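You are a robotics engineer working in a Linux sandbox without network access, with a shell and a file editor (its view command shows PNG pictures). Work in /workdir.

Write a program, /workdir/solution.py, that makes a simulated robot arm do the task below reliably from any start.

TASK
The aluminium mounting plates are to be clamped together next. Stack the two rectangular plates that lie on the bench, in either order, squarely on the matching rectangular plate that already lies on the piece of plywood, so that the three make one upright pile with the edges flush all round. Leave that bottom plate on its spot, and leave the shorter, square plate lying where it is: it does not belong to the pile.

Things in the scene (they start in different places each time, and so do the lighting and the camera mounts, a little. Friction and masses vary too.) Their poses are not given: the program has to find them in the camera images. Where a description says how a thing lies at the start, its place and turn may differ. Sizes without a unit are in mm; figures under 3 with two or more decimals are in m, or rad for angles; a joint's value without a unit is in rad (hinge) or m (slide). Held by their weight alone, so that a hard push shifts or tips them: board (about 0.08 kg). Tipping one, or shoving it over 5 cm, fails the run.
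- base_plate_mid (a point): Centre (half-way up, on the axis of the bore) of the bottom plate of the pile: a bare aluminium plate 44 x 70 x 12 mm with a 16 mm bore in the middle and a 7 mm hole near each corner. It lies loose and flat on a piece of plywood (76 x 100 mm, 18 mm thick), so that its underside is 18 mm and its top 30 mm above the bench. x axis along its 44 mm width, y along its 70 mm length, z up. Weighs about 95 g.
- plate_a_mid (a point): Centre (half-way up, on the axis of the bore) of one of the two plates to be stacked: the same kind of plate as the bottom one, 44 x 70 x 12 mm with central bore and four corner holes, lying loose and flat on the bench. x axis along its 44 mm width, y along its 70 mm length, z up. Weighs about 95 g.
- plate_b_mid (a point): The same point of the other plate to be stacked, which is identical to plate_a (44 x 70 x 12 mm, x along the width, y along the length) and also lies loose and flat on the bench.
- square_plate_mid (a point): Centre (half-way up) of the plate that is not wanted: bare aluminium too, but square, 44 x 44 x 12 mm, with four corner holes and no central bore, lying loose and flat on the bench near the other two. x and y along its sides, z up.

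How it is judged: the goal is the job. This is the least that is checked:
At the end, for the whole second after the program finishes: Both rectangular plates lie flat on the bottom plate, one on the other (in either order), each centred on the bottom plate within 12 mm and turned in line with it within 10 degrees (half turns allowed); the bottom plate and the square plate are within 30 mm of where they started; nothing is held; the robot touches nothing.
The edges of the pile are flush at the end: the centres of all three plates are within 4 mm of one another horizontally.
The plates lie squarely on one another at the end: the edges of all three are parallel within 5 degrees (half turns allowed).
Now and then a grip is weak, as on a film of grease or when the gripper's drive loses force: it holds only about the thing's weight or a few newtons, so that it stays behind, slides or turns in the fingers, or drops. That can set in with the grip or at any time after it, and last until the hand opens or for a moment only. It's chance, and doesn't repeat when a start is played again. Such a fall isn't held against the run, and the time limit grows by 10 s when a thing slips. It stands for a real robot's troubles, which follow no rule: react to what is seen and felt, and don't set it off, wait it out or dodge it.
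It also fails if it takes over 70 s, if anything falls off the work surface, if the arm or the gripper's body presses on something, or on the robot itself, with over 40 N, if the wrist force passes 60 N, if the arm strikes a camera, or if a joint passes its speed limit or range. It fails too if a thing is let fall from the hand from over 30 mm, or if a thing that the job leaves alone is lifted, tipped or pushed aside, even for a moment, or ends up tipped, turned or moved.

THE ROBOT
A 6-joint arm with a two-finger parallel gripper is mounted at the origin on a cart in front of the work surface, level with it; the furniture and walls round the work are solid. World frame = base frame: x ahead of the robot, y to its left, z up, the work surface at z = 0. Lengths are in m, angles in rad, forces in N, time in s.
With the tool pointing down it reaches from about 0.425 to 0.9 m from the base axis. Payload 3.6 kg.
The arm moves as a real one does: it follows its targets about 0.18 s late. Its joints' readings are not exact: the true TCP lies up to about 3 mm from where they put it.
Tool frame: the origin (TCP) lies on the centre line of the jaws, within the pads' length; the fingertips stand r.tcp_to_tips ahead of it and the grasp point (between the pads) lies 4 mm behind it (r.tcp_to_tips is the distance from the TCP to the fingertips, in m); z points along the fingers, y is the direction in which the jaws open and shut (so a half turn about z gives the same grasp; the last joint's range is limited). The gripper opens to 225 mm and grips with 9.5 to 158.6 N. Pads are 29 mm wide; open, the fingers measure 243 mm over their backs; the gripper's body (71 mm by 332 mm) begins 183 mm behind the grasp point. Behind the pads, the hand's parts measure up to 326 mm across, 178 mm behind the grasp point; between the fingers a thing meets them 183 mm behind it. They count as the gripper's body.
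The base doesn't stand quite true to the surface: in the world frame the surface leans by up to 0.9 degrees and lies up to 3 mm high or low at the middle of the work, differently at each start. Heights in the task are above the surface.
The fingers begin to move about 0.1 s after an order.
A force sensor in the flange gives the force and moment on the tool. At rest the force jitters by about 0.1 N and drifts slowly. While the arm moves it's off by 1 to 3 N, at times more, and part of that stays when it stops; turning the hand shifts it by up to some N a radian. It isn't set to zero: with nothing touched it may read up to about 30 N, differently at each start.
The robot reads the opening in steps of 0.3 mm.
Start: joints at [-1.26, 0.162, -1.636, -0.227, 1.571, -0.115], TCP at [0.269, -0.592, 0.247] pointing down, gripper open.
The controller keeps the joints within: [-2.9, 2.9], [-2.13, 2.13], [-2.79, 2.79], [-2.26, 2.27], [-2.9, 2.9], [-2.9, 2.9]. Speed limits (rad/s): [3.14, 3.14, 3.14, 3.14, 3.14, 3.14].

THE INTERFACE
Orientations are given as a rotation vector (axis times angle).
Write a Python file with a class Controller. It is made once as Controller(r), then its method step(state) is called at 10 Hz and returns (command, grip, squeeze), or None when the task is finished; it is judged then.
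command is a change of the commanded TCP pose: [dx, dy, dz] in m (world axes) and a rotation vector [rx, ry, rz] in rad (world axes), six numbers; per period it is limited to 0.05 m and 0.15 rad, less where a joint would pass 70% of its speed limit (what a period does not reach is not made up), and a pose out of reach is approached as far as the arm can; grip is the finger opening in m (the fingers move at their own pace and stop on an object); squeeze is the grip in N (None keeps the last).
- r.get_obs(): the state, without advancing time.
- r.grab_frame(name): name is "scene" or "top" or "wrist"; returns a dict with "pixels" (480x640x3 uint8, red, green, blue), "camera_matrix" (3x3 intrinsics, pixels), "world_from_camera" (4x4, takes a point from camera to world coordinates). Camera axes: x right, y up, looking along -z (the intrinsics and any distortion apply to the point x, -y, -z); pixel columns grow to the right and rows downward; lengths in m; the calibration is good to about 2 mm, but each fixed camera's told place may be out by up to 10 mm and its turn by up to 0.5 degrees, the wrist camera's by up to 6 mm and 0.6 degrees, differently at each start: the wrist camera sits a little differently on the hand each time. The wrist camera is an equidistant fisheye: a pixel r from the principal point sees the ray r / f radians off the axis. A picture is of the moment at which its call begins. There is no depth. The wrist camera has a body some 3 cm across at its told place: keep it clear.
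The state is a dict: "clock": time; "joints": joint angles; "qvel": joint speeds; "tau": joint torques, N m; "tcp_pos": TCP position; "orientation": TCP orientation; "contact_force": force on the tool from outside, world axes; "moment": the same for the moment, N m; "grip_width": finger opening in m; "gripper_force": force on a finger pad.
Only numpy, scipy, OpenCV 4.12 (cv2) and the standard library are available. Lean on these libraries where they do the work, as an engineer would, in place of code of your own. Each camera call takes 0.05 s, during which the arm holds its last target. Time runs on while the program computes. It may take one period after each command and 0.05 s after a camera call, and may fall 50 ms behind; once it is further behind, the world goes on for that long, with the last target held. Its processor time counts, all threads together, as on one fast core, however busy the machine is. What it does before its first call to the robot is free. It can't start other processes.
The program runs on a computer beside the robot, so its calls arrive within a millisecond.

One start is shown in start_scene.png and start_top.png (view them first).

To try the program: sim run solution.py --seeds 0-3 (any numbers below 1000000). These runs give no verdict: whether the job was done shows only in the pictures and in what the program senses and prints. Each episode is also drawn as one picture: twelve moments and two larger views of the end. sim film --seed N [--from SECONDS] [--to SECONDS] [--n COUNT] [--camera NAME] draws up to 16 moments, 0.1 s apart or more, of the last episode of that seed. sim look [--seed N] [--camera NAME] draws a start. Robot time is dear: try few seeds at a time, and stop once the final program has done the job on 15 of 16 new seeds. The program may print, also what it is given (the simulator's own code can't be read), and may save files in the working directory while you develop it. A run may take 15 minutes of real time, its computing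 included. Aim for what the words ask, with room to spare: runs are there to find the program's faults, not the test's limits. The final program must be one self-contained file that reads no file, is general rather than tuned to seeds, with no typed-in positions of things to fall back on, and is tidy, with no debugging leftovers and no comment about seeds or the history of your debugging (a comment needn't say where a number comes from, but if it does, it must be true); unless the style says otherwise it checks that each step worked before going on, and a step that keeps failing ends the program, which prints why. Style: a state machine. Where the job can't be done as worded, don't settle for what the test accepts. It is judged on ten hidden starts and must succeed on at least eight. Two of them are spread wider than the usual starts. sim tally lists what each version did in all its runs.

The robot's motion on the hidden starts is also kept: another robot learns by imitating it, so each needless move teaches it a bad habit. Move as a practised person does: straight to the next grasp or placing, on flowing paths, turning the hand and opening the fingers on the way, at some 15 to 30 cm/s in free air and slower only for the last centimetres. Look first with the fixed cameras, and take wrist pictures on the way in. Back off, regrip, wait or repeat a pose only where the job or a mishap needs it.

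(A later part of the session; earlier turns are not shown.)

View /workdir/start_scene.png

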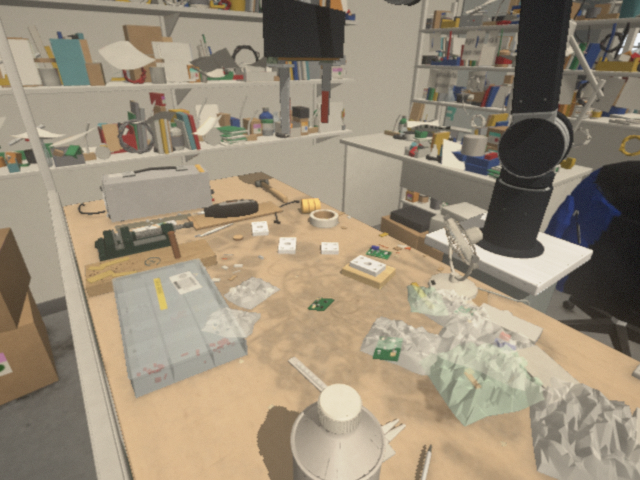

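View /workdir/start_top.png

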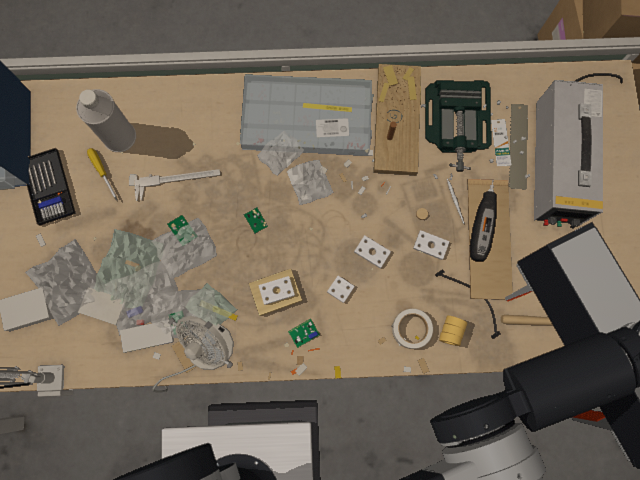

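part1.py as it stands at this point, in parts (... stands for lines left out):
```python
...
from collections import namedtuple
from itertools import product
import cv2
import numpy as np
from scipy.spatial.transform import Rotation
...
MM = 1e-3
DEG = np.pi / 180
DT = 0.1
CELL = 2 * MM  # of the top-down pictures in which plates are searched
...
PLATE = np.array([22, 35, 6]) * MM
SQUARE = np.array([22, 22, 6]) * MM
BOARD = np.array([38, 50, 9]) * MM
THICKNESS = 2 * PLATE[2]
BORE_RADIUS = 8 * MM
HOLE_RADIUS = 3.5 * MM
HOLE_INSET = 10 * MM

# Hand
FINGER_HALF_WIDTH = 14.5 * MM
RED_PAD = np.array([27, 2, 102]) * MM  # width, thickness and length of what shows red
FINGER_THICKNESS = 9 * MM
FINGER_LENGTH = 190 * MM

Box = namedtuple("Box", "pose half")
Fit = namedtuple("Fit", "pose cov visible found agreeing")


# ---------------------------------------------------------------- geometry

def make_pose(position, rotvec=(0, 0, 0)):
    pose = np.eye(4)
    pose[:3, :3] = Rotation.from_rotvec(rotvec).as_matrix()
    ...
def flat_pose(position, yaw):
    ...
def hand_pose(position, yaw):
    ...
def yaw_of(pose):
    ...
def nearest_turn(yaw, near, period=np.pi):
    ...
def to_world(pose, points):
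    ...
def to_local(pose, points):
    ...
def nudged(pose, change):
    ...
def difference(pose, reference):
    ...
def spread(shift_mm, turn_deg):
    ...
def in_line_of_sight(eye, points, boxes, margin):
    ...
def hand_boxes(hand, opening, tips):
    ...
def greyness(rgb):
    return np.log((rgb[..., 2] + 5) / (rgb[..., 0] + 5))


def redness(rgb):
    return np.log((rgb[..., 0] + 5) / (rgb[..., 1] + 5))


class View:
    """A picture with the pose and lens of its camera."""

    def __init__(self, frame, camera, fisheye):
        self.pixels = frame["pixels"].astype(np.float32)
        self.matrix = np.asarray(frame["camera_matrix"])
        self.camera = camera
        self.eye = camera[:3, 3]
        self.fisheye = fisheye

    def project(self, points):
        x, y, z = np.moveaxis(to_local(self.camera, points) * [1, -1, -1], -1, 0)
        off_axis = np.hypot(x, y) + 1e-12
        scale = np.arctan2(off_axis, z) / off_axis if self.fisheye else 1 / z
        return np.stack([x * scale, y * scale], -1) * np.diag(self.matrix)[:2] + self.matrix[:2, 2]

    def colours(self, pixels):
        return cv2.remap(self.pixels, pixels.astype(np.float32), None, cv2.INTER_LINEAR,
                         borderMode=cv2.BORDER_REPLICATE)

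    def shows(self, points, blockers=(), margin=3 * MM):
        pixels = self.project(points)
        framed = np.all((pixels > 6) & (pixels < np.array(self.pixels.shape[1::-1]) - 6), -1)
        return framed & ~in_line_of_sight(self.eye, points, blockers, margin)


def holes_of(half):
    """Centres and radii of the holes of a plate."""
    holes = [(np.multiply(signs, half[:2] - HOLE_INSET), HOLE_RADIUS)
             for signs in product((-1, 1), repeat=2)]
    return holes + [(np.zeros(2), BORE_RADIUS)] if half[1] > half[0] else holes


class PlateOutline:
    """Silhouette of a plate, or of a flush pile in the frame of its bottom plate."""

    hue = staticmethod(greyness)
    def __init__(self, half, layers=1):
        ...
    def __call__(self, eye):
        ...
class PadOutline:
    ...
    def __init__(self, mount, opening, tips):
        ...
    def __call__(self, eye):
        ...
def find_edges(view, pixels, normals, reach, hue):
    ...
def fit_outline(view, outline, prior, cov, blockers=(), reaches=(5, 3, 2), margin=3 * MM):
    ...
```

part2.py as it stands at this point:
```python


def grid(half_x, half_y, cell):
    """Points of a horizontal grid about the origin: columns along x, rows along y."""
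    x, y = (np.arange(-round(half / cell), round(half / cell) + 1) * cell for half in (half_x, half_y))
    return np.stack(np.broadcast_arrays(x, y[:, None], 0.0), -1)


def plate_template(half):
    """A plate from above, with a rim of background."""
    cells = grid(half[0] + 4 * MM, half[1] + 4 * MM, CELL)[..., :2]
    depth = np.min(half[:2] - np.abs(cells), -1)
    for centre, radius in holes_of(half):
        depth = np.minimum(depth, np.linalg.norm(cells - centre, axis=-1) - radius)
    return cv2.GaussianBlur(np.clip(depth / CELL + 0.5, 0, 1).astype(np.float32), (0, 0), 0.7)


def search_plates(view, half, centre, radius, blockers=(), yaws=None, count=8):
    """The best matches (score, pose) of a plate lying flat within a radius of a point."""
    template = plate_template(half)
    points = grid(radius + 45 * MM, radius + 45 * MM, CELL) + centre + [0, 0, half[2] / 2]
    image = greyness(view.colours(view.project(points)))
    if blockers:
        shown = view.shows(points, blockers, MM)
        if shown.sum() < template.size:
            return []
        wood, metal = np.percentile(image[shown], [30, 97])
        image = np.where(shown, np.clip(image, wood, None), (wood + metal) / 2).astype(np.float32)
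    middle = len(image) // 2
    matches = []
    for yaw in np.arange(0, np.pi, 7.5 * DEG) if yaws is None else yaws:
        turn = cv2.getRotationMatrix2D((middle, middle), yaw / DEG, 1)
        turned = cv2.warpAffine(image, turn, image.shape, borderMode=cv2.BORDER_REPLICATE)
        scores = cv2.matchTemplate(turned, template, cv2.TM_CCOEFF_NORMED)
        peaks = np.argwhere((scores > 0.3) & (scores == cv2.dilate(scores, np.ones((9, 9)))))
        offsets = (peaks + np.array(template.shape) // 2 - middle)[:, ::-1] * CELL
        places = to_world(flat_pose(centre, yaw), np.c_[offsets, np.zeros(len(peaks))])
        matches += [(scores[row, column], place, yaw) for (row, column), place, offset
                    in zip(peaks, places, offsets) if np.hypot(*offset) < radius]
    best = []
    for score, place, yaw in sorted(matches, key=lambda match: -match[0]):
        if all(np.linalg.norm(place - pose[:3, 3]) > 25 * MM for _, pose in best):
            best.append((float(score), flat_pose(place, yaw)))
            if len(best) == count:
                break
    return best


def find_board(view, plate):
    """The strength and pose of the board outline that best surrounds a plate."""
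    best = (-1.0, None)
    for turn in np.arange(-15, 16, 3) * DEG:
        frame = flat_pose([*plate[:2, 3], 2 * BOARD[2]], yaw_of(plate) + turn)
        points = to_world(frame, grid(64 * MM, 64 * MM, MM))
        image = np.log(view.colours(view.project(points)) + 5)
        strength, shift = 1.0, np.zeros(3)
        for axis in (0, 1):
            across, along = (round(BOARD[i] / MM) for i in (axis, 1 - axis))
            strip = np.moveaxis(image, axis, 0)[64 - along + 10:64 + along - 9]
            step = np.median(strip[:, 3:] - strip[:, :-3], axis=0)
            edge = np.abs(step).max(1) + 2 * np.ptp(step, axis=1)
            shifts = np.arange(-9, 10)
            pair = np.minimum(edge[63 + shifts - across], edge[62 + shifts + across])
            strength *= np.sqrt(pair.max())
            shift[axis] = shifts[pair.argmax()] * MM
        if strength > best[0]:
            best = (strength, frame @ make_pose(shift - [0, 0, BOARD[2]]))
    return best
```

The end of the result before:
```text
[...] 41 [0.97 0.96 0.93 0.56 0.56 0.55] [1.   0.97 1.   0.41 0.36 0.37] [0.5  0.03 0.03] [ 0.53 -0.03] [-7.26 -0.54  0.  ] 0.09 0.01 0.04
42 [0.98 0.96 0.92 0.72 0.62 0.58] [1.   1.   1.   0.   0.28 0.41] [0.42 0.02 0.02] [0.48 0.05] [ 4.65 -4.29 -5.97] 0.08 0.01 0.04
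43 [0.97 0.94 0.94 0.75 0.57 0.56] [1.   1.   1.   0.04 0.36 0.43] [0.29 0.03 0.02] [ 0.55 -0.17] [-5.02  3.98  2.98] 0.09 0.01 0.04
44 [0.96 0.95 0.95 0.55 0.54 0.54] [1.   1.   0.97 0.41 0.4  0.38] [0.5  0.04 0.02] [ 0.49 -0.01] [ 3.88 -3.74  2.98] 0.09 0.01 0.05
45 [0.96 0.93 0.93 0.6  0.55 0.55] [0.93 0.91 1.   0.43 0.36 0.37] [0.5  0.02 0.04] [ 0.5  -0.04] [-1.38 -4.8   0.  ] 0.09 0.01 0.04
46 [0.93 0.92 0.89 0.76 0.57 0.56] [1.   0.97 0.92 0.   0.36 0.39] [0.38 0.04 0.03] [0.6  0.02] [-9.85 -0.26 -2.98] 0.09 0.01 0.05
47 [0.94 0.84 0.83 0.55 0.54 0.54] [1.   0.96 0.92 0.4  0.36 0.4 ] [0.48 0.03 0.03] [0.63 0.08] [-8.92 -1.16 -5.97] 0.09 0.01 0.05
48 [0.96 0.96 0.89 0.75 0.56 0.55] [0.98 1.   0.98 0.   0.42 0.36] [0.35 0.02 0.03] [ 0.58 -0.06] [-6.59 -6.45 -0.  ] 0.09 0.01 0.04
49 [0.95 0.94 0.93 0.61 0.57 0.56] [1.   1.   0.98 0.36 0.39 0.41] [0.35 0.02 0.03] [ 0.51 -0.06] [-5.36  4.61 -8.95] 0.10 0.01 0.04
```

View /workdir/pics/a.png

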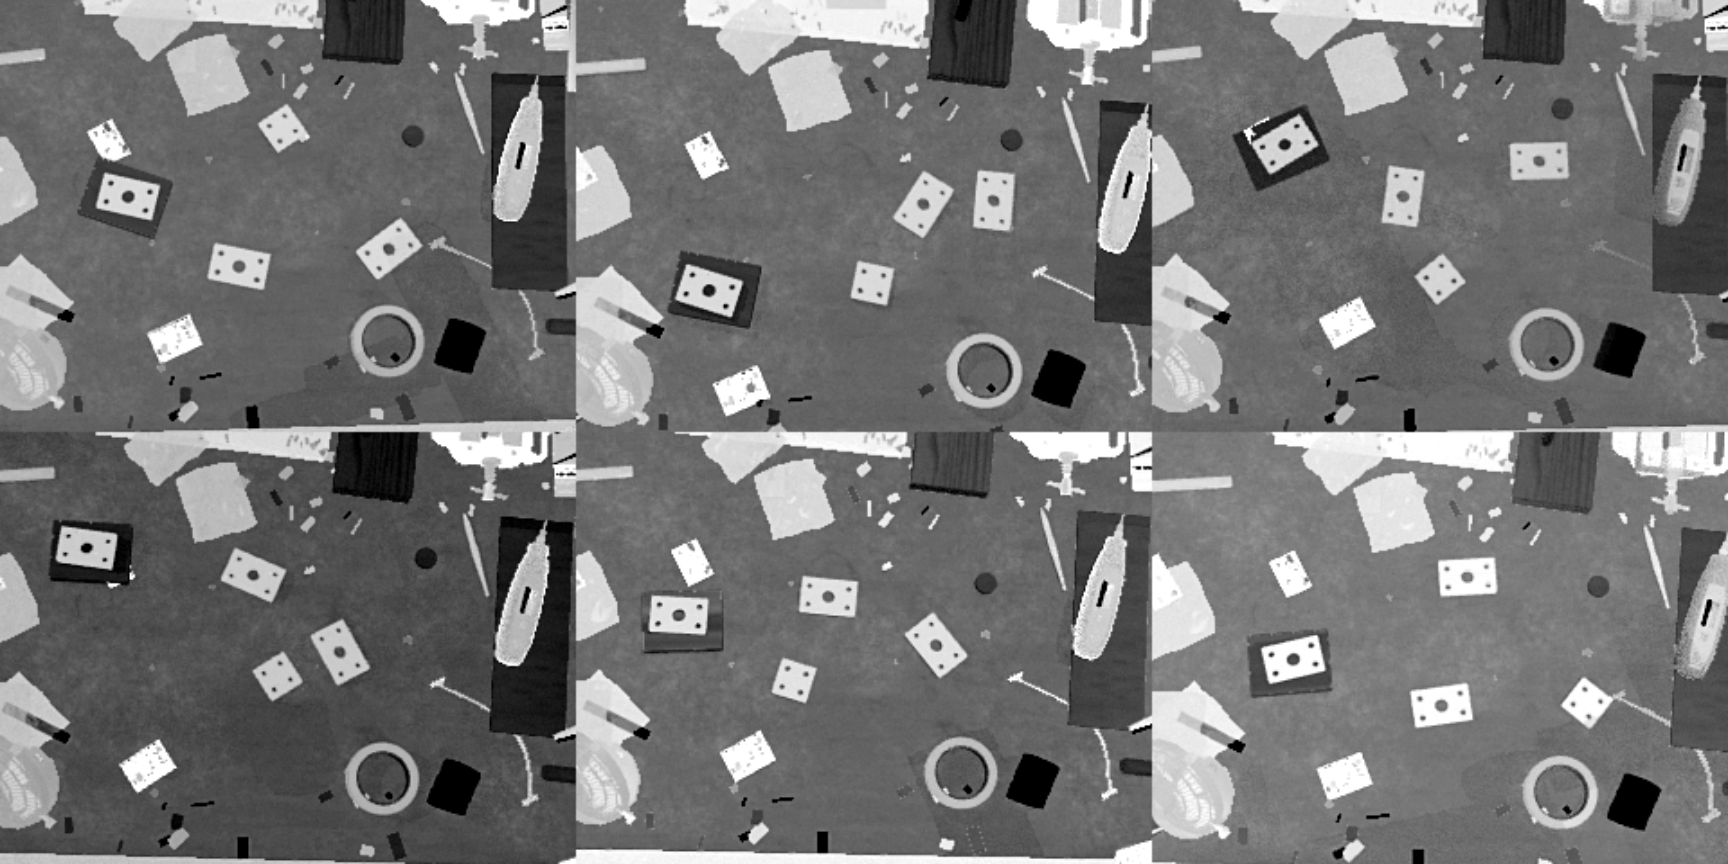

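```bash
cd /workdir; python3 - <<'E'
s=open('part1.py').read()
a=s.index('class View:');b=s.index('def holes_of')
s=s[:a]+'''class View:
    """A camera's lens and pose, with or without the picture taken from there."""

    def __init__(self, matrix, camera, fisheye, pixels=None):
        self.matrix = np.asarray(matrix)
        self.camera = camera
        self.eye = camera[:3, 3]
        self.fisheye = fisheye
        self.pixels = None if pixels is None else pixels.astype(np.float32)

    def project(self, points):
        x, y, z = np.moveaxis(to_local(self.camera, points) * [1, -1, -1], -1, 0)
        off_axis = np.hypot(x, y) + 1e-12
        scale = np.arctan2(off_axis, z) / off_axis if self.fisheye else 1 / z
        return np.stack([x * scale, y * scale], -1) * np.diag(self.matrix)[:2] + self.matrix[:2, 2]

    def colours(self, pixels):
        return cv2.remap(self.pixels, pixels.astype(np.float32), None, cv2.INTER_LINEAR,
                         borderMode=cv2.BORDER_REPLICATE)

    def shows(self, points, blockers=(), margin=3 * MM):
        pixels = self.project(points)
        framed = np.all((pixels > 6) & (pixels < PICTURE_SIZE - 6), -1)
        return framed & ~in_line_of_sight(self.eye, points, blockers, margin)

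    def share_shown(self, outline, pose, blockers):
        points = outline(to_local(pose, self.eye))[0]
        return self.shows(to_world(pose, points), blockers).mean()


'''+s[b:]
s=s.replace("DT = 0.1\n","DT = 0.1\nPICTURE_SIZE = np.array([640, 480])\n")
s=s.replace('''Box = namedtuple("Box", "pose half")
Fit = namedtuple("Fit", "pose cov visible found agreeing")
''','''SQUEEZE = 15.0  # ample for a plate, yet it slides in the fingers before anything is overloaded

# Motion
TIP_CLEARANCE = 3 * MM  # fingertips above whatever is under them
HOVER = 35 * MM  # fingertips above a plate before going down round it
CARRY_CLEARANCE = 18 * MM  # carried plate above the pile
CREEP_HEIGHT = 2.5 * MM  # the last stretch on to the pile, felt for contact
CREEP_SPEED = 8 * MM
MAX_TWIST = 2.5  # heading of the hand from that of the arm, within the last joint's range
MAX_MISHAPS = 6
TIME_LIMIT = 66.0

Box = namedtuple("Box", "pose half")
# Of the whole outline: the share in view, the share where an edge was found, and where it fits.
Fit = namedtuple("Fit", "pose cov visible found agreeing")
# Jaws shut along the plate's `axis`, `shift` off its centre, with `gap` to spare on each side.
Grasp = namedtuple("Grasp", "plate axis shift gap tip_height yaw place_yaw")
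''').replace("FINGER_LENGTH = 190 * MM\n\nSQUEEZE","FINGER_LENGTH = 190 * MM\nSQUEEZE")
open('part1.py','w').write(s)
s=open('part2.py').read()
s=s.replace("grid(64 * MM, 64 * MM, MM)","grid(66 * MM, 66 * MM, MM)").replace("64 - along + 10:64 + along - 9","76 - along:57 + along").replace("np.arange(-9, 10)","np.arange(-12, 13)").replace("63 + shifts","65 + shifts").replace("62 + shifts","64 + shifts")
open('part2.py','w').write(s)
E
cat > part3.py <<'E'


def fits_well(fit, least_visible, share=0.7):
    return fit.visible >= least_visible and fit.agreeing >= share * fit.visible


class Plate:
    """What is known of a plate, or of the pile on the bottom plate."""

    def __init__(self, pose, half=PLATE, elevation=0.0):
        self.pose, self.half = pose, half
        self.cov = spread([3, 3, 5], [0.5, 0.5, 3])
        self.elevation = elevation  # of its underside above the bench; None when it lies askew
        self.seen_from = None  # where the hand was when the wrist camera last measured it
        self.measured = False  # from near enough to be grasped or built on
        self.set_layers(1)

    def set_layers(self, layers):
        self.layers = layers
        self.outline = PlateOutline(self.half, layers)

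    @property
    def position(self):
        return self.pose[:3, 3]

    @property
    def top(self):
        return self.position[2] + self.outline.top

    @property
    def box(self):
        middle = make_pose([0, 0, (self.layers - 1) * self.half[2]])
        return Box(self.pose @ middle, self.half * [1, 1, self.layers])

    def next_layer(self):
        return flat_pose(self.position + [0, 0, self.layers * THICKNESS], yaw_of(self.pose))

    def drifted_cov(self, hand_position):
        """The arm's own error changes as it moves, so earlier sightings count for less."""
        moved = 0.0 if self.seen_from is None else np.linalg.norm(hand_position - self.seen_from)
        return self.cov + spread(0.2 + 0.008 * moved / MM, [0.05, 0.05, 0.15])


# ---------------------------------------------------------------- motion

class Glide:
    """A commanded coordinate that follows a cubic to rest on a goal, which may shift on the way."""

    def __init__(self, value, speed, acceleration):
        self.value = np.array(value, float)
        self.rate = np.zeros_like(self.value)
        self.speed, self.acceleration = speed, acceleration
        self.time_left = 0.0

    def duration(self, goal):
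        distance = np.linalg.norm(goal - self.value)
        return max(1.5 * distance / self.speed, np.sqrt(6 * distance / self.acceleration))

    def advance(self, goal):
        way = goal - self.value
        distance = np.linalg.norm(way)
        time = max(self.time_left, distance / self.speed, np.sqrt(2 * distance / self.acceleration), DT)
        u = DT / time
        step = way * u * u * (3 - 2 * u) + self.rate * DT * (1 - u) ** 2
        self.rate = way * 6 * u * (1 - u) / time + self.rate * (1 - u) * (1 - 3 * u)
        excess = max(np.linalg.norm(step) / (1.1 * self.speed * DT), 1.0)
        self.value, self.rate = self.value + step / excess, self.rate / excess
        self.time_left = time - DT

    def stop_at(self, value):
        self.value, self.rate, self.time_left = np.array(value, float), 0 * self.rate, 0.0


class Mover:
    """Up, across and down as one flowing move of the downward-pointing hand."""

    def __init__(self, position, yaw):
        self.xy = Glide(position[:2], 0.33, 0.9)
        self.z = Glide(position[2], 0.25, 0.7)
        self.yaw = Glide(yaw, 1.3, 4.0)
        self.sent = self.target()
        self.begin(position[2])

    def target(self):
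        return np.r_[self.xy.value, self.z.value, 0, 0, self.yaw.value]

    def command(self):
        """The change of the target since the last command."""
        change, self.sent = self.target() - self.sent, self.target()
        return change

    def rebase(self, position):
        """Take the resting arm's measured place as the target's, without moving it."""
        self.xy.stop_at(position[:2])
        self.z.stop_at(position[2])
        self.sent = self.target()

    def begin(self, cruise, clear=-np.inf):
        """Start a move that crosses at height `cruise`, setting off once above `clear`."""
        self.cruise, self.clear = cruise, clear
        self.crossing, self.descending = False, None

    def crossing_time(self):
        return max(self.xy.time_left, self.yaw.time_left) if self.crossing else np.inf

    def travel(self, position, yaw, may_descend=True, overlap=0.4):
        """One period towards the goal; the descent starts `overlap` s before the crossing ends."""
        if not self.crossing and self.z.value >= self.clear:
            self.crossing = True
            turning = self.yaw.duration(yaw)
            self.xy.time_left = max(self.xy.duration(position[:2]), turning)
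            self.yaw.time_left = max(turning, 0.7 * self.xy.time_left)
        descending = bool(may_descend and self.crossing_time() <= overlap)
        height = position[2] if descending else self.cruise
        if descending != self.descending:
            self.z.time_left = self.z.duration(height)
            if not descending and height < self.z.value:
                self.z.time_left = max(self.z.time_left, self.xy.time_left)
        self.descending = descending
        self.z.advance(height)
        if self.crossing:
            self.xy.advance(position[:2])
            self.yaw.advance(yaw)

    def arrived(self):
        return self.descending and max(self.z.time_left, self.crossing_time()) < DT / 2


# ---------------------------------------------------------------- the job

class GiveUp(Exception):
    """The job cannot go on, for the reason given."""


class Controller:
    """State machine: survey, then reach, grip, carry, set_down, release and withdraw for each plate.

    A plate that is lost or lies wrongly leads to `find`, and from there back to `reach`.
    """

    def __init__(self, r):
        self.robot = r
        self.tips = r.tcp_to_tips
        self.state, self.ticks = self.survey, 0
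        self.mishaps = 0
        self.ticks_since_look = 0
        self.bench_levels = {}
        self.top_error = np.zeros(3)
        self.grasp = None
        self.held = None  # pose of the carried plate in the tool frame

    def step(self, state):
        self.obs = state
        self.hand = make_pose(state["tcp_pos"], state["orientation"])
        self.position = self.hand[:3, 3]
        self.ticks += 1
        self.ticks_since_look += 1
        try:
            if state["clock"] > TIME_LIMIT + 10 * min(self.mishaps, 1):
                raise GiveUp("out of time")
            # A state either acts for this period or names the state that is to act instead.
            while (following := self.state()) is not None:
                self.state, self.ticks = following, 1
        except GiveUp as reason:
            print(f"Stopped in state '{self.state.__name__}': {reason}")
            return None
        if self.state == self.done:
            return None
        return self.mover.command(), self.opening, SQUEEZE

    # ---- states

    def survey(self):
        """Find the plates with the top camera and calibrate the wrist camera."""
        self.mover = Mover(self.position, yaw_of(self.hand))
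        self.opening = self.obs["grip_width"]
        if self.ticks > 3:
            raise GiveUp("the cameras do not show the three plates, the plywood and the finger pads")
        if self.find_things() and self.calibrate_wrist_camera():
            return self.begin_reach(self.loose)
        return None

    def reach(self):
        """Travel to the chosen plate, measuring it on the way in, and go down round it."""
        plate = self.grasp.plate
        if self.position[2] - self.tips > plate.top + 15 * MM:
            self.look_out_for([plate] if self.pile.measured else [plate, self.pile])
        self.approach_plate()
        if not self.mover.descending:
            self.resting_force = self.obs["contact_force"][2]
            self.waited += self.mover.crossing_time() < DT
            if self.waited > 8:
                return self.mishap("the plate is not where it was seen", plate.position)
        elif self.pressing() > 8:
            return self.mishap("the fingers met something on the way down", plate.position)
        elif self.mover.arrived() and abs(self.position[2] - self.mover.z.value) < 4 * MM:
            return self.grip
        return None

    def grip(self):
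        """Close the fingers and check by their opening that they have the plate."""
        self.opening = self.grip_size() - 12 * MM
        width = self.obs["grip_width"]
        stopped = self.ticks > 2 and abs(width - self.last_width) < 0.7 * MM
        self.last_width = width
        excess = width - self.grip_size()
        if stopped and -2 * MM < excess < 4 * MM:
            return self.begin_carry()
        if excess < -3 * MM or self.ticks > 10:
            return self.mishap("the fingers did not close on the plate", self.grasp.plate.position)
        return None

    def carry(self):
        """Lift the plate and bring it to just above the pile, watching both."""
        if self.plate_gone():
            return self.mishap("the plate slipped from the fingers", self.trail[-2])
        self.trail.append(self.position)
        if self.ticks_since_look >= 3 and not self.mover.descending and self.ticks > 2:
            self.look()
        elif not self.pile.measured:
            self.look_out_for([self.pile])
        position, yaw = self.placing_pose()
        if self.pile.measured:
            if self.detour:
                self.detour = False
                self.mover.begin(self.mover.cruise, self.mover.clear)
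        elif self.detour:
            # Stand back so that the pile shows ahead of the carried plate.
            position = position - 90 * MM * np.array([np.cos(yaw), np.sin(yaw), 0])
            self.waited += self.mover.crossing_time() < DT
            if self.waited > 15:
                raise GiveUp("the pile cannot be made out")
        elif self.mover.crossing_time() < DT:
            self.detour = True
            self.mover.begin(self.mover.cruise)
            return None
        if not self.mover.descending:
            self.resting_force = self.obs["contact_force"][2]
        elif self.mover.arrived() or self.pressing() > 6:
            return self.set_down
        self.mover.travel(position + [0, 0, CREEP_HEIGHT], yaw, self.pile.measured, overlap=0.2)
        return None

    def set_down(self):
        """Creep down until the pile takes the plate, or the plate must be resting on it."""
        if self.plate_gone():
            return self.mishap("the plate slipped from the fingers", self.position)
        position, _ = self.placing_pose()
        if self.pressing() > 3.5 or self.position[2] < position[2] - 2.5 * MM or self.ticks > 20:
            self.mover.z.stop_at(self.position[2])
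            return self.release
        self.mover.xy.advance(position[:2])
        self.mover.z.stop_at(self.mover.z.value - CREEP_SPEED * DT)
        return None

    def release(self):
        """Open the fingers, then set off for the other plate or away from the finished pile."""
        self.opening = self.grip_size() + 16 * MM
        if self.obs["grip_width"] < self.grip_size() + 5 * MM:
            if self.ticks > 15:
                raise GiveUp("the fingers do not open")
            return None
        self.placed = self.grasp.plate
        self.placed.pose, self.held = self.hand @ self.held, None
        others = [plate for plate in self.loose if plate is not self.placed]
        if others:
            self.begin_reach(others)
        else:
            self.begin_leave()
        return self.withdraw

    def withdraw(self):
        """Check the pile while rising from it."""
        if self.position[2] - self.tips > self.placed.top + 6 * MM or self.ticks > 12:
            if not self.accept_if_flush(self.wrist_view(), self.placed):
                return self.mishap("the plate does not lie flush", self.pile.position, self.placed)
            return self.reach if self.loose else self.leave
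        if len(self.loose) > 1:
            release_opening = self.opening
            self.approach_plate()
            self.opening = release_opening
        else:
            self.mover.travel(self.lookout, self.mover.yaw.value)
        return None

    def leave(self):
        """Finish rising clear of the pile."""
        if self.mover.arrived():
            return self.done
        self.mover.travel(self.lookout, self.mover.yaw.value)
        return None

    def done(self):
        print("Both plates lie flush on the bottom plate.")

    def find(self):
        """Look for a plate that has come to lie somewhere unknown, from higher up if need be."""
        self.mover.travel(self.lookout, self.lookout_yaw)
        in_place = np.linalg.norm((self.position - self.lookout)[:2]) < 30 * MM
        if self.ticks < 4 or self.ticks_since_look < 2 or not in_place:
            return None
        if self.position[2] < self.lookout[2] - 30 * MM:
            return None
        view = self.wrist_view()
        if self.accept_if_flush(view, self.stray):
            return self.begin_reach(self.loose) if self.loose else self.begin_leave()
        if self.locate_stray(view):
            return self.begin_reach([self.stray])
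        if self.mover.arrived():
            self.waited += 1
            if self.waited > 4:
                raise GiveUp("the lost plate is nowhere to be seen")
            arm_heading = np.arctan2(self.lookout[1], self.lookout[0])
            self.lookout[2] += 40 * MM
            self.lookout_yaw += np.sign(arm_heading - self.lookout_yaw) * 70 * DEG
            self.mover.begin(self.lookout[2])
        return None

    # ---- transitions

    def begin_reach(self, plates):
        self.grasp = self.choose_grasp(plates)
        self.grasp.plate.measured = False
        self.waited = 0
        # The fingers cross above any plate that they start beside, and above the pile.
        nearby = [plate.top + (0 if plate.elevation is not None else 15 * MM)
                  for plate in (self.pile, *self.loose)
                  if np.linalg.norm((plate.position - self.position)[:2]) < 0.2]
        clear = max(nearby, default=0.0) + self.tips + 5 * MM
        self.mover.begin(max(self.grasp.plate.top + self.tips + HOVER, clear + 20 * MM), clear)
        return self.reach

    def begin_carry(self):
        plate = self.grasp.plate
        # The jaws have centred the plate and turned it square to them.
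        self.held = np.linalg.inv(self.hand) @ plate.pose
        jaw = self.held[:3, self.grasp.axis]
        self.held = nudged(self.held, np.r_[0, -self.held[1, 3], 0,
                                            np.cross(jaw, [0, np.sign(jaw[1]), 0])])
        self.mover.rebase(self.position)
        cruise = max(self.placing_pose()[0][2] + CARRY_CLEARANCE, self.position[2] + 15 * MM)
        self.mover.begin(cruise, min(self.position[2] + 15 * MM, cruise - 5 * MM))
        self.detour = not self.pile.measured and not self.pile_shows_on_the_way(self.grasp)
        self.trail = [self.position] * 2
        self.waited = 0
        return self.carry

    def begin_leave(self):
        self.lookout = np.r_[self.mover.xy.value, max(self.mover.z.value, self.pile.top + 90 * MM)]
        self.mover.begin(self.lookout[2])
        return self.leave

    def mishap(self, what, place, plate=None):
        print(f"{self.obs['clock']:.1f} s: {what}")
        self.mishaps += 1
        if self.mishaps > MAX_MISHAPS:
            raise GiveUp(f"too many mishaps, the last being that {what}")
        self.stray, self.held = plate or self.grasp.plate, None
        if self.state != self.withdraw:
            self.opening = self.grip_size() + 2 * self.grasp.gap
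        if np.linalg.norm((place - self.pile.position)[:2]) < 0.1:
            self.pile.measured = False
            self.pile.cov = self.pile.cov + spread([2, 2, 0], [0, 0, 3])
        near_pile = np.linalg.norm((self.position - self.pile.position)[:2]) < 0.15
        floor = self.pile.top + THICKNESS if near_pile else self.bench_level(place) + THICKNESS
        self.lookout = np.r_[place[:2], floor + self.tips + 50 * MM]
        self.lookout_yaw = float(self.mover.yaw.value)
        self.mover.begin(self.lookout[2], floor + self.tips)
        self.waited = 0
        return self.find

    # ---- feeling

    def grip_size(self):
        return 2 * PLATE[self.grasp.axis]

    def plate_gone(self):
        return self.obs["grip_width"] < self.grip_size() - 3 * MM

    def pressing(self):
        return self.obs["contact_force"][2] - self.resting_force

    # ---- planning

    def bench_level(self, point):
        """Height of the bench near a point, from the plates measured so far."""
        if not self.bench_levels:
            return 0.0
        samples = np.array(list(self.bench_levels.values()))
        distances = np.linalg.norm(samples[:, :2] - point[:2], axis=1)
        return np.average(samples[:, 2], weights=1 / (distances + 10 * MM) ** 2)

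    def grasp_pose(self, grasp):
        """Where the hand must be for a grasp, given the latest measurement of its plate."""
        pose = grasp.plate.pose
        position = pose[:3, 3] + grasp.shift * pose[:3, 1 - grasp.axis]
        position[2] = pose[2, 3] + grasp.tip_height + self.tips
        jaw_heading = np.arctan2(pose[1, grasp.axis], pose[0, grasp.axis])
        return position, nearest_turn(jaw_heading + np.pi / 2, grasp.yaw)

    def approach_plate(self):
        self.opening = self.grip_size() + 2 * self.grasp.gap
        ready = self.grasp.plate.measured and abs(self.obs["grip_width"] - self.opening) < 25 * MM
        self.mover.travel(*self.grasp_pose(self.grasp), may_descend=ready)

    def placing_pose(self):
        """Where the hand must be for the carried plate to rest flush on the pile."""
        upright = hand_pose([0, 0, 0], 0) @ self.held
        yaw = nearest_turn(yaw_of(self.pile.pose) - yaw_of(upright), self.grasp.place_yaw)
        position = self.pile.next_layer()[:3, 3] - to_world(hand_pose([0, 0, 0], yaw), self.held[:3, 3])
        position[2] += np.abs(upright[2, :3]) @ PLATE - PLATE[2]
        return position, yaw

    def choose_grasp(self, plates):
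        """The grasp with room for the fingers that needs the least travel and turning."""
        options = []
        for plate, axis in product(plates, (0, 1)):
            room = min((self.finger_room(plate, axis, shift * MM, gap * MM)
                        for shift, gap in product((0, -6, 6, -12, 12), (7, 4))),
                       key=lambda option: option[0])
            if not np.isfinite(room[0]):
                continue
            detour = (np.linalg.norm((plate.position - self.position)[:2])
                      - np.linalg.norm((plate.position - self.pile.position)[:2]))
            for yaw, place_yaw in product(self.headings(plate, axis), self.headings(self.pile, axis)):
                grasp = Grasp(plate, axis, *room[1:], yaw, place_yaw)
                turning = abs(yaw - self.mover.yaw.value) + abs(place_yaw - yaw)
                unseen = not self.pile.measured and not self.pile_shows_on_the_way(grasp)
                options.append((room[0] + 4 * detour + turning + 2.5 * unseen, grasp))
        if not options:
            raise GiveUp("there is no room for the fingers round the plate")
        return min(options, key=lambda option: option[0])[1]

    @staticmethod
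    def headings(plate, axis):
        """The reachable headings of the hand whose jaws shut along an axis of a plate."""
        arm = np.arctan2(plate.position[1], plate.position[0])
        yaw = nearest_turn(np.arctan2(plate.pose[1, axis], plate.pose[0, axis]) + np.pi / 2, arm)
        return [option for option in (yaw - np.pi, yaw, yaw + np.pi) if abs(option - arm) < MAX_TWIST]

    def finger_room(self, plate, axis, shift, gap):
        """Cost of putting the fingers beside a plate, then the shift, gap and fingertip height."""
        jaw, along = plate.pose[:3, axis], plate.pose[:3, 1 - axis]
        frame = flat_pose(plate.position + shift * along, np.arctan2(jaw[1], jaw[0]))
        sweep = (gap + FINGER_THICKNESS) / 2
        patch = grid(sweep, FINGER_HALF_WIDTH + 1.5 * MM, MM) + [PLATE[axis] + sweep + 2 * MM, 0, 0]
        points = to_world(frame, np.concatenate([patch, -patch]))
        floor = points[..., 2] = self.bench_level(plate.position)
        for box in [self.board, *self.plate_boxes(plate)]:
            if np.any(np.all(np.abs(to_local(box.pose, points)[..., :2]) < box.half[:2], -1)):
                floor = max(floor, box.pose[2, 3] + box.half[2])
        lower_face = frame[2, 3] - PLATE[axis] * abs(jaw[2])
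        tips = max(floor, lower_face - PLATE[2]) + TIP_CLEARANCE
        overlap = lower_face + PLATE[2] + 8 * MM * abs(along[2]) - tips
        if overlap < 4 * MM:
            return (np.inf,)
        cost = (30 * self.clutter_share(points) + 10 * abs(jaw[2])
                + (0.08 * abs(shift) - 0.2 * gap - 0.3 * min(overlap, 7 * MM)) / MM)
        return cost, shift, gap, tips - plate.position[2]

    def pile_shows_on_the_way(self, grasp):
        """Whether the wrist camera gets a near view of the pile when the plate is carried to it."""
        start, _ = self.grasp_pose(grasp)
        way = self.pile.position[:2] - start[:2]
        height = self.pile.top + CARRY_CLEARANCE + self.tips + TIP_CLEARANCE
        held = np.linalg.inv(hand_pose(start, grasp.yaw)) @ grasp.plate.pose
        for distance in (0.18, 0.14, 0.1):
            done = max(1 - distance / np.linalg.norm(way), 0.0)
            yaw = grasp.yaw + min(1.2 * done, 1) * (grasp.place_yaw - grasp.yaw)
            hand = hand_pose([*(start[:2] + done * way), height], yaw)
            blockers = hand_boxes(hand, 2 * PLATE[grasp.axis], self.tips) + [Box(hand @ held, PLATE)]
            if self.view_from(hand).share_shown(self.pile.outline, self.pile.pose, blockers) > 0.75:
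                return True
        return False

    # ---- seeing with the top camera

    def find_things(self):
        """Locate the plates and the board; true if all that the job needs was found."""
        frame = self.robot.grab_frame("top")
        view = View(frame["camera_matrix"], np.asarray(frame["world_from_camera"]), False, frame["pixels"])
        # The plates are searched for across the arm's reach, around the middle of the picture.
        axis = view.camera[:3, 2]
        middle = view.eye + axis * (PLATE[2] - view.eye[2]) / axis[2]

        def refined(pose, half):
            return fit_outline(view, PlateOutline(half), pose, spread([3, 3, 0.5], [0.3, 0.3, 5]),
                               reaches=(2, 2))

        def best_fits(half, centre, radius, **options):
            fits = [refined(pose, half) for _, pose in search_plates(view, half, centre, radius, **options)]
            return sorted((fit for fit in fits if fit.agreeing > 0.5), key=lambda fit: -fit.agreeing)

        poses = [fit.pose for fit in best_fits(PLATE, middle, 0.42)[:3]]
        if len(poses) < 3:
            return False
        strengths = [find_board(view, pose)[0] for pose in poses]
        if max(strengths) < 0.12:
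            return False
        bottom = poses.pop(int(np.argmax(strengths)))
        bottom = refined(along_sight(view, bottom, 2 * BOARD[2] + PLATE[2]), PLATE).pose
        self.pile = Plate(bottom, elevation=2 * BOARD[2])
        self.board_on_pile = np.linalg.inv(bottom) @ find_board(view, bottom)[1]
        self.loose = [Plate(pose) for pose in poses]
        squares = best_fits(SQUARE, np.mean(poses, 0)[:3, 3], 0.3, count=16,
                            yaws=np.arange(0, 90, 7.5) * DEG)
        self.bystanders = [Plate(fit.pose, SQUARE) for fit in squares
                           if all(np.linalg.norm(fit.pose[:2, 3] - pose[:2, 3]) > 40 * MM
                                  for pose in (bottom, *poses))][:1]
        self.top_view = view
        self.top_boxes = [self.board, *self.plate_boxes()]
        return True

    @property
    def board(self):
        return Box(self.pile.pose @ self.board_on_pile, BOARD)

    def plate_boxes(self, *but):
        return [plate.box for plate in (self.pile, *self.loose, *self.bystanders) if plate not in but]

    def clutter_share(self, points):
        """The share of some points on the bench at which the top picture shows other things."""
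        view, points = self.top_view, points - self.top_error
        around = points.mean((0, 1)) + grid(0.1, 0.1, 5 * MM)
        bench = np.median(greyness(view.colours(view.project(around))))
        hue = cv2.blur(greyness(view.colours(view.project(points))), (3, 3))
        return np.mean((np.abs(hue - bench) > 0.08) & view.shows(points, self.top_boxes))

    # ---- seeing with the wrist camera

    def calibrate_wrist_camera(self):
        """Find the camera's true mount from where it sees the finger pads."""
        hand = self.robot.get_obs()
        frame = self.robot.grab_frame("wrist")
        self.lens = frame["camera_matrix"]
        self.told_mount = (np.linalg.inv(make_pose(hand["tcp_pos"], hand["orientation"]))
                           @ frame["world_from_camera"])
        fit = fit_outline(View(self.lens, np.eye(4), True, frame["pixels"]),
                          PadOutline(self.told_mount, hand["grip_width"], self.tips),
                          np.eye(4), spread(3.5, 0.35), reaches=(14, 8, 4, 2, 2))
        self.mount = self.told_mount @ np.linalg.inv(fit.pose)
        return fits_well(fit, 0.5)

    def view_from(self, hand, pixels=None):
        return View(self.lens, hand @ self.mount, True, pixels)

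    def wrist_view(self):
        frame = self.robot.grab_frame("wrist")
        self.ticks_since_look = 0
        self.hand = frame["world_from_camera"] @ np.linalg.inv(self.told_mount)
        return self.view_from(self.hand, frame["pixels"])

    def blockers(self, *but):
        """What hides a plate or merges with it in the wrist picture: the hand and other plates."""
        boxes = hand_boxes(self.hand, self.obs["grip_width"], self.tips)
        if self.held is None:
            return boxes + self.plate_boxes(*but)
        carried = [] if self.grasp.plate in but else [Box(self.hand @ self.held, PLATE)]
        return boxes + carried + self.plate_boxes(self.grasp.plate, *but)

    def least_visible(self, plate):
        """A plate that may lie on the pile has only part of its outline free."""
        return 0.55 if plate.elevation is not None else 0.1

    def look_out_for(self, plates):
        """Take a wrist picture every few periods while one of the plates is in view."""
        view = self.view_from(self.hand)
        for plate in plates:
            distance = np.linalg.norm((plate.position - self.position)[:2])
            interval = 2 if distance < 0.18 and not plate.measured else 4
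            if distance < 0.25 and self.ticks_since_look >= interval and self.least_visible(plate) < (
                    view.share_shown(plate.outline, plate.pose, self.blockers(plate))):
                self.look()
                return

    def look(self):
        view = self.wrist_view()
        carried = None if self.held is None else self.grasp.plate
        if carried:
            self.measure_held(view)
        for plate in (*self.loose, self.pile, *self.bystanders):
            if plate is not carried:
                self.measure(view, plate)

    def measure(self, view, plate):
        """Improve the estimate of a lying plate from a wrist picture."""
        blockers = self.blockers(plate)
        distance = np.linalg.norm((plate.position - self.position)[:2])
        least = self.least_visible(plate)
        if distance > 0.3 or view.share_shown(plate.outline, plate.pose, blockers) < least:
            return
        prior, cov = plate.pose, plate.drifted_cov(self.position)
        if plate.seen_from is None:
            matches = search_plates(view, plate.half, plate.position, 30 * MM, blockers,
                                    yaws=[yaw_of(prior)], count=1)
            prior = matches[0][1] if matches else prior
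        fit = fit_outline(view, plate.outline, prior, cov, blockers, reaches=(7, 4, 2),
                          margin=3 * MM if plate.elevation is not None else 1.5 * MM)
        if not fits_well(fit, 0.8 * least, 0.6):
            return
        if not self.bench_levels:
            # The first sighting shows the top camera's error, which the other things share.
            self.top_error = fit.pose[:3, 3] - plate.position
            for other in (*self.loose, self.pile, *self.bystanders):
                other.pose = nudged(other.pose, np.r_[self.top_error, 0, 0, 0])
        plate.pose, plate.cov, plate.seen_from = fit.pose, fit.cov, self.position
        plate.measured |= distance < 0.2
        if plate.elevation is not None:
            self.bench_levels[plate] = plate.position - [0, 0, plate.half[2] + plate.elevation]

    def measure_held(self, view):
        """Follow the plate in the fingers, where it may have slid or turned about the jaws' axis."""
        plate = self.grasp.plate
        axes = np.kron(np.eye(2), self.hand[:3, :3])
        for cov, reaches, share in ((spread([1, 0.4, 0.4], [0.3, 0.5, 0.5]), (3, 2), 0.85),
                                    (spread([5, 0.7, 4], [1, 15, 1]), (10, 6, 4, 2), 0.7)):
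            fit = fit_outline(view, plate.outline, self.hand @ self.held, axes @ cov @ axes.T,
                              self.blockers(plate), reaches)
            if fit.found > 0.3 and fit.agreeing > share * fit.found:
                self.held = np.linalg.inv(self.hand) @ fit.pose
                return

    def accept_if_flush(self, view, plate):
        """Count a plate as stacked if the pile has the silhouette of a flush one with it on top."""
        pile = self.pile
        fit = fit_outline(view, PlateOutline(PLATE, pile.layers + 1), pile.pose,
                          pile.drifted_cov(self.position), self.blockers(pile, plate), reaches=(5, 4, 4))
        if fit.found < max(0.35, 0.6 * fit.visible) or fit.agreeing < 0.8 * fit.found:
            return False
        pile.pose, pile.cov, pile.seen_from, pile.measured = fit.pose, fit.cov, self.position, True
        pile.set_layers(pile.layers + 1)
        self.loose.remove(plate)
        return True

    def locate_stray(self, view):
        """Find the lost plate, which may lie flat, on the pile, or leaning on pile or board."""
        plate, blockers = self.stray, self.blockers(self.stray)
        bench = self.bench_level(self.lookout)
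        centre = np.r_[self.lookout[:2], bench + PLATE[2]]
        on_pile = self.pile.next_layer()
        starts = [nudged(on_pile, np.r_[np.zeros(5), turn * DEG]) for turn in (-20, 0, 20)]
        for _, pose in search_plates(view, PLATE, centre, 0.1 + 0.05 * self.waited, blockers, count=3):
            starts.append(pose)
            if np.linalg.norm((pose - on_pile)[:2, 3]) < 0.11:
                starts.append(along_sight(view, pose, on_pile[2, 3]))
                for rise, tilt in product((18, 30), ((20, 0), (-20, 0), (0, 28), (0, -28))):
                    starts.append(along_sight(view, pose, bench + rise * MM)
                                  @ make_pose([0, 0, 0], np.r_[tilt, 0] * DEG))

        def fitted(start, cov):
            return fit_outline(view, plate.outline, start, cov, blockers, (10, 6, 3, 2), 1.5 * MM)

        def merit(fit):
            return 2 * fit.agreeing - fit.visible

        best = max((fitted(start, spread(5, 12)) for start in starts), key=merit)
        elevation = None
        for level, flat_elevation in ((self.bench_level(best.pose[:3, 3]) + PLATE[2], 0.0),
                                      (on_pile[2, 3], None)):
            start = along_sight(view, flat_pose(best.pose[:3, 3], yaw_of(best.pose)), level)
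            flat = fitted(start, spread([5, 5, 1.5], [0.5, 0.5, 10]))
            if merit(flat) > merit(best) - 0.06:
                best, elevation = flat, flat_elevation
                break
        on_top = np.linalg.norm((best.pose - on_pile)[:3, 3]) < 20 * MM
        if merit(best) < (0.08 if on_top else 0.25):
            return False
        plate.pose, plate.cov, plate.seen_from = best.pose, best.cov + spread(0.5, 0.3), self.position
        plate.elevation = elevation
        return True
E
python3 - <<'E'
s=open('/workdir/part2.py').read()
s=s.replace('''def find_board''','''def along_sight(view, pose, height):
    """The pose moved along the camera's line of sight to another height."""
    ray = pose[:3, 3] - view.eye
    return nudged(pose, np.r_[ray * (height - pose[2, 3]) / ray[2], 0, 0, 0])


def find_board''')
open('/workdir/part2.py','w').write(s)
E
cat part1.py part2.py part3.py > solution.py; rm part?.py.bak 2>/dev/null
cat > devtail.py <<'E'


# ---- development wrapper
import pickle, time, os
np.set_printoptions(precision=2, suppress=True, linewidth=200)
_Base = Controller
_fit = fit_outline
LOG = []
def fit_outline(view, outline, prior, cov, *a, **k):
    f = _fit(view, outline, prior, cov, *a, **k); LOG.append(f); return f
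class _Rec:
    def __init__(s, r): s.r = r; s.tcp_to_tips = r.tcp_to_tips; s.calls = []
    def get_obs(s):
        o = s.r.get_obs(); s.calls.append(('obs', o)); return o
    def grab_frame(s, n):
        f = s.r.grab_frame(n); s.calls.append((n, f)); return f
def pp(T): return np.r_[T[:3, 3] * 1e3, Rotation.from_matrix(T[:3, :3]).as_rotvec() / DEG]
class Controller(_Base):
    def __init__(s, r):
        s.rec = _Rec(r); super().__init__(s.rec); s.lines = []; s.prev = None; s.slow = 0
    def say(s, *a): s.lines.append('%.2f ' % s.obs['clock'] + ' '.join(str(x) for x in a))
    def measure(s, view, plate):
        LOG.clear(); super().measure(view, plate)
        if LOG: s.say('  meas', 'pile' if plate is s.pile else 'sq' if plate.half is SQUARE else 'tgt' if plate is s.grasp.plate else 'oth', pp(LOG[-1].pose), np.array(LOG[-1][2:]), 'd %.0f' % (1e3 * np.linalg.norm((plate.position - s.position)[:2])))
    def measure_held(s, view):
        LOG.clear(); super().measure_held(view)
        s.say('  held', len(LOG), pp(hand_pose([0, 0, 0], 0) @ s.held), np.array(LOG[-1][2:]))
    def accept_if_flush(s, view, plate):
        p = s.pile.pose; ok = super().accept_if_flush(view, plate)
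        s.say('FLUSH', ok, np.array(LOG[-1][2:]), 'shift', difference(LOG[-1].pose, p) * [1e3, 1e3, 1e3, 57, 57, 57]); return ok
    def locate_stray(s, view):
        ok = super().locate_stray(view); s.say('STRAY', ok, pp(s.stray.pose), s.stray.elevation, np.array(LOG[-1][2:])); return ok
    def calibrate_wrist_camera(s):
        ok = super().calibrate_wrist_camera(); s.say('CAL', pp(LOG[-1].pose), np.array(LOG[-1][2:])); return ok
    def choose_grasp(s, plates):
        g = super().choose_grasp(plates); s.say('GRASP', pp(g.plate.pose), 'axis', g.axis, np.array(g[2:5]) * 1e3, 'yaws', np.array([s.mover.yaw.value, *g[5:]]) / DEG); return g
    def inject(s, out): return out
    def step(s, st):
        s.rec.calls.append(('step', st)); t = time.process_time()
        held = s.held
        out = super().step(st); t = time.process_time() - t
        n = s.state.__name__
        if n != s.prev:
            s.say(n.upper(), 'tcp', s.position * 1e3, 'w %.1f f %.1f' % (st['grip_width'] * 1e3, st['gripper_force']))
            if n == 'release':
                s.say('PLACED err', difference(s.hand @ s.held, s.pile.next_layer())[:3] * 1e3, '%.2f' % (nearest_turn(yaw_of(s.hand @ s.held) - yaw_of(s.pile.pose), 0) / DEG), 'press %.1f' % s.pressing())
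            if n == 'carry': s.say('GRIPPED err', (s.position - s.grasp_pose(s.grasp)[0]) * 1e3, 'detour', s.detour, 'press %.1f' % s.pressing())
        s.prev = n
        if t > .1: s.say('SLOW %.2f' % t)
        if out is not None: out = s.inject(out)
        s.rec.calls.append(('out', (n, out)))
        if out is None:
            tag = '%06d' % (abs(s.top_view.eye[0]) * 1e6) if hasattr(s, 'top_view') else 'none'
            pickle.dump(s.rec.calls, open('data/run_%s.pkl' % tag, 'wb')); open('data/run_%s.txt' % tag, 'w').write('\n'.join(s.lines) + '\n')
            print('tag', tag); print('\n'.join(l for l in s.lines if any(k in l for k in ('FLUSH', 'PLACED', 'STRAY', 'GRASP', 'SLOW', 'GRIPPED'))))
        return out
E
cat > dry.py <<'E'
import pickle,glob,sys
exec(open('dev.py').read())
d=pickle.load(open(sorted(glob.glob('data/s0_*'))[1],'rb'))
class R:
    tcp_to_tips=.008
    def get_obs(s):return d['st']
    def grab_frame(s,n):return d[n]
for seed in range(10,50):
    d['top']['pixels']=cv2.imread(f'looks/top_{seed}.png')[...,::-1].copy()
    c=Controller(R());t=time.time();o=c.step(d['st']);t=time.time()-t
    print(seed,'%.2f'%t,[l for l in c.lines if 'GRASP' in l],len(getattr(c,'bystanders',[])),c.grasp and c.pile_shows_on_the_way(c.grasp))
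E
cat solution.py devtail.py > dev.py; python3 dry.py
```

```text
10 0.30 ['0.00 GRASP [ 457.35 -178.5     5.99   -0.02   -0.    168.43] axis 1 [ 0.    7.   -2.99] yaws [-65.6  -11.57 -12.87]'] 1 True
11 0.28 ['0.00 GRASP [ 539.49 -400.41    6.     -0.01   -0.01   83.46] axis 0 [ 0.  7. -3.] yaws [-65.6   -6.54  72.74]'] 1 True
12 0.28 ['0.00 GRASP [ 530.42 -359.33    5.99    0.     -0.     80.05] axis 0 [ 0.    4.   -2.99] yaws [-65.6   -9.95  80.86]'] 1 True
13 0.28 ['0.00 GRASP [ 542.61 -432.82    6.02   -0.02   -0.01   78.63] axis 0 [ 0.  7. -3.] yaws [-65.6  -11.37  77.62]'] 1 True
14 0.28 ['0.00 GRASP [ 533.93 -336.11    6.01   -0.01   -0.02   77.64] axis 1 [ 0.    7.   -3.01] yaws [-65.6   77.64  52.1 ]'] 1 True
15 0.30 ['0.00 GRASP [ 489.49 -419.12    6.02   -0.03   -0.     87.29] axis 1 [ 0.    7.   -3.01] yaws [-65.6  -92.71 -14.29]'] 1 True
16 0.10 [] 0 None
17 0.28 ['0.00 GRASP [ 459.79 -280.27    6.03   -0.04    0.     40.17] axis 1 [ 0.    7.   -3.02] yaws [-65.6   40.17   6.35]'] 1 True
18 0.27 ['0.00 GRASP [ 560.57 -437.6     5.99    0.     -0.      5.93] axis 0 [ 0.    7.   -2.99] yaws [-65.6  -84.07  70.24]'] 1 True
19 0.27 ['0.00 GRASP [ 433.8  -111.92    5.99   -0.     -0.01  145.66] axis 1 [ 0.    7.   -2.99] yaws [-65.6  -34.34 -22.32]'] 1 True
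20 0.27 ['0.00 GRASP [ 589.85 -363.88    6.     -0.01   -0.01    1.39] axis 1 [ 0.  7. -3.] yaws [-65.6    1.39  32.01]'] 1 True
21 0.27 ['0.00 GRASP [ 562.79 -343.89    6.     -0.01    0.01   49.63] axis 0 [ 0.  7. -3.] yaws [-65.6  -40.37  73.27]'] 1 True
22 0.27 ['0.00 GRASP [ 458.22 -411.29    6.     -0.02    0.01  143.28] axis 1 [ 0.  7. -3.] yaws [-65.6  -36.72  13.62]'] 1 True
23 0.27 ['0.00 GRASP [ 514.92 -303.29    6.     -0.01   -0.02  117.63] axis 1 [ 0.  7. -3.] yaws [-65.6  -62.37  -8.26]'] 1 True
24 0.27 ['0.00 GRASP [ 554.18 -315.68    6.02   -0.04    0.01  151.54] axis 0 [ 0.    7.   -3.01] yaws [ -65.6  -118.46 -123.46]'] 1 True
25 0.27 ['0.00 GRASP [ 486.59 -367.76    5.99   -0.     -0.01    2.03] axis 1 [ 0.    7.   -2.99] yaws [-65.6    2.03  -3.71]'] 1 True
26 0.28 ['0.00 GRASP [ 456.79 -396.15    5.99   -0.01   -0.      5.49] axis 0 [ 0.    7.   -2.99] yaws [-65.6   95.49 114.77]'] 1 True
27 0.28 ['0.00 GRASP [ 523.46 -328.71    5.99   -0.01   -0.01  127.32] axis 1 [ 0.    7.   -2.99] yaws [-65.6  -52.68  -3.33]'] 1 True
28 0.27 ['0.00 GRASP [ 426.63 -280.75    6.02   -0.01    0.01  152.48] axis 1 [ 0.  7. -3.] yaws [-65.6  -27.52 -22.19]'] 1 True
29 0.28 ['0.00 GRASP [ 465.94 -359.91    6.     -0.03    0.01  136.49] axis 1 [ 0.  7. -3.] yaws [-65.6  -43.51 -34.95]'] 1 True
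30 0.28 ['0.00 GRASP [ 592.51 -419.1     6.      0.      0.    170.93] axis 0 [ 0.  7. -3.] yaws [-65.6   80.93  70.04]'] 1 True
31 0.28 ['0.00 GRASP [ 632.12 -238.18    6.     -0.02    0.    128.99] axis 0 [ 0.  7. -3.] yaws [ -65.6  -141.01  -85.68]'] 1 True
32 0.28 ['0.00 GRASP [ 575.36 -403.45    5.99   -0.01    0.    120.64] axis 0 [ 0.    7.   -2.99] yaws [-65.6   30.64  89.31]'] 1 True
33 0.28 ['0.00 GRASP [ 483.06 -371.88    6.      0.01   -0.02   53.21] axis 0 [ 0.  7. -3.] yaws [-65.6  -36.79  85.81]'] 1 True
34 0.27 ['0.00 GRASP [ 480.46 -184.76    6.02   -0.01   -0.03    2.92] axis 1 [ 0.  7. -3.] yaws [-65.6    2.92   6.  ]'] 1 True
35 0.28 ['0.00 GRASP [ 395.94 -287.08    6.01   -0.02   -0.01   51.55] axis 1 [ 0.    7.   -3.01] yaws [-65.6   51.55  16.69]'] 1 True
36 0.30 ['0.00 GRASP [ 435.55 -351.61    6.01   -0.02    0.03  174.32] axis 1 [ 0.    7.   -3.01] yaws [-65.6   -5.68 -14.43]'] 1 True
37 0.29 ['0.00 GRASP [ 476.22 -327.1     6.     -0.01   -0.01   -2.46] axis 1 [ 0.  7. -3.] yaws [-65.6   -2.46 -23.98]'] 1 True
38 0.28 ['0.00 GRASP [ 432.08 -214.41    6.03   -0.02    0.02  139.99] axis 1 [ 0.  7. -3.] yaws [-65.6  -40.01   1.69]'] 1 True
39 0.28 ['0.00 GRASP [ 490.73 -300.25    6.02   -0.04    0.01  144.04] axis 1 [ 0.  7. -3.] yaws [-65.6  -35.96 -22.25]'] 1 True
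40 0.28 ['0.00 GRASP [ 429.79 -390.09    6.03   -0.04   -0.    140.38] axis 0 [ 0.    7.   -3.01] yaws [-65.6   50.38  53.71]'] 1 True
41 0.28 ['0.00 GRASP [ 469.3  -411.03    6.01   -0.02   -0.     37.87] axis 1 [ 0.    7.   -3.01] yaws [-65.6   37.87  20.12]'] 1 True
42 0.28 ['0.00 GRASP [ 438.72 -320.13    6.01   -0.03   -0.01   51.05] axis 1 [ 0.    7.   -3.01] yaws [-65.6   51.05  34.85]'] 1 True
43 0.28 ['0.00 GRASP [ 466.64 -400.56    6.01   -0.02    0.03  172.26] axis 1 [ 0.    7.   -3.01] yaws [-65.6   -7.74  10.04]'] 1 True
44 0.28 ['0.00 GRASP [ 449.84 -321.53    6.01   -0.02    0.01  110.9 ] axis 1 [ 0.  7. -3.] yaws [-65.6  -69.1   21.22]'] 1 True
45 0.27 ['0.00 GRASP [ 479.3  -376.29    6.     -0.01    0.01   28.7 ] axis 1 [ 0.  7. -3.] yaws [-65.6   28.7   20.75]'] 1 True
46 0.28 ['0.00 GRASP [ 513.72 -326.75    6.02   -0.01   -0.04   77.41] axis 1 [ 0.    7.   -3.02] yaws [ -65.6  -102.59   28.37]'] 1 True
47 0.28 ['0.00 GRASP [ 517.36 -186.17    6.03   -0.01   -0.04  104.35] axis 1 [ 0.    7.   -3.02] yaws [-65.6  -75.65  13.35]'] 1 True
48 0.28 ['0.00 GRASP [ 427.7  -309.82    6.     -0.02    0.    140.72] axis 1 [ 0.  7. -3.] yaws [-65.6  -39.28  -4.98]'] 1 True
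49 0.28 ['0.00 GRASP [ 448.59 -240.2     6.01   -0.01   -0.01    7.97] axis 1 [ 0.    7.   -3.01] yaws [-65.6    7.97  13.26]'] 1 True
```

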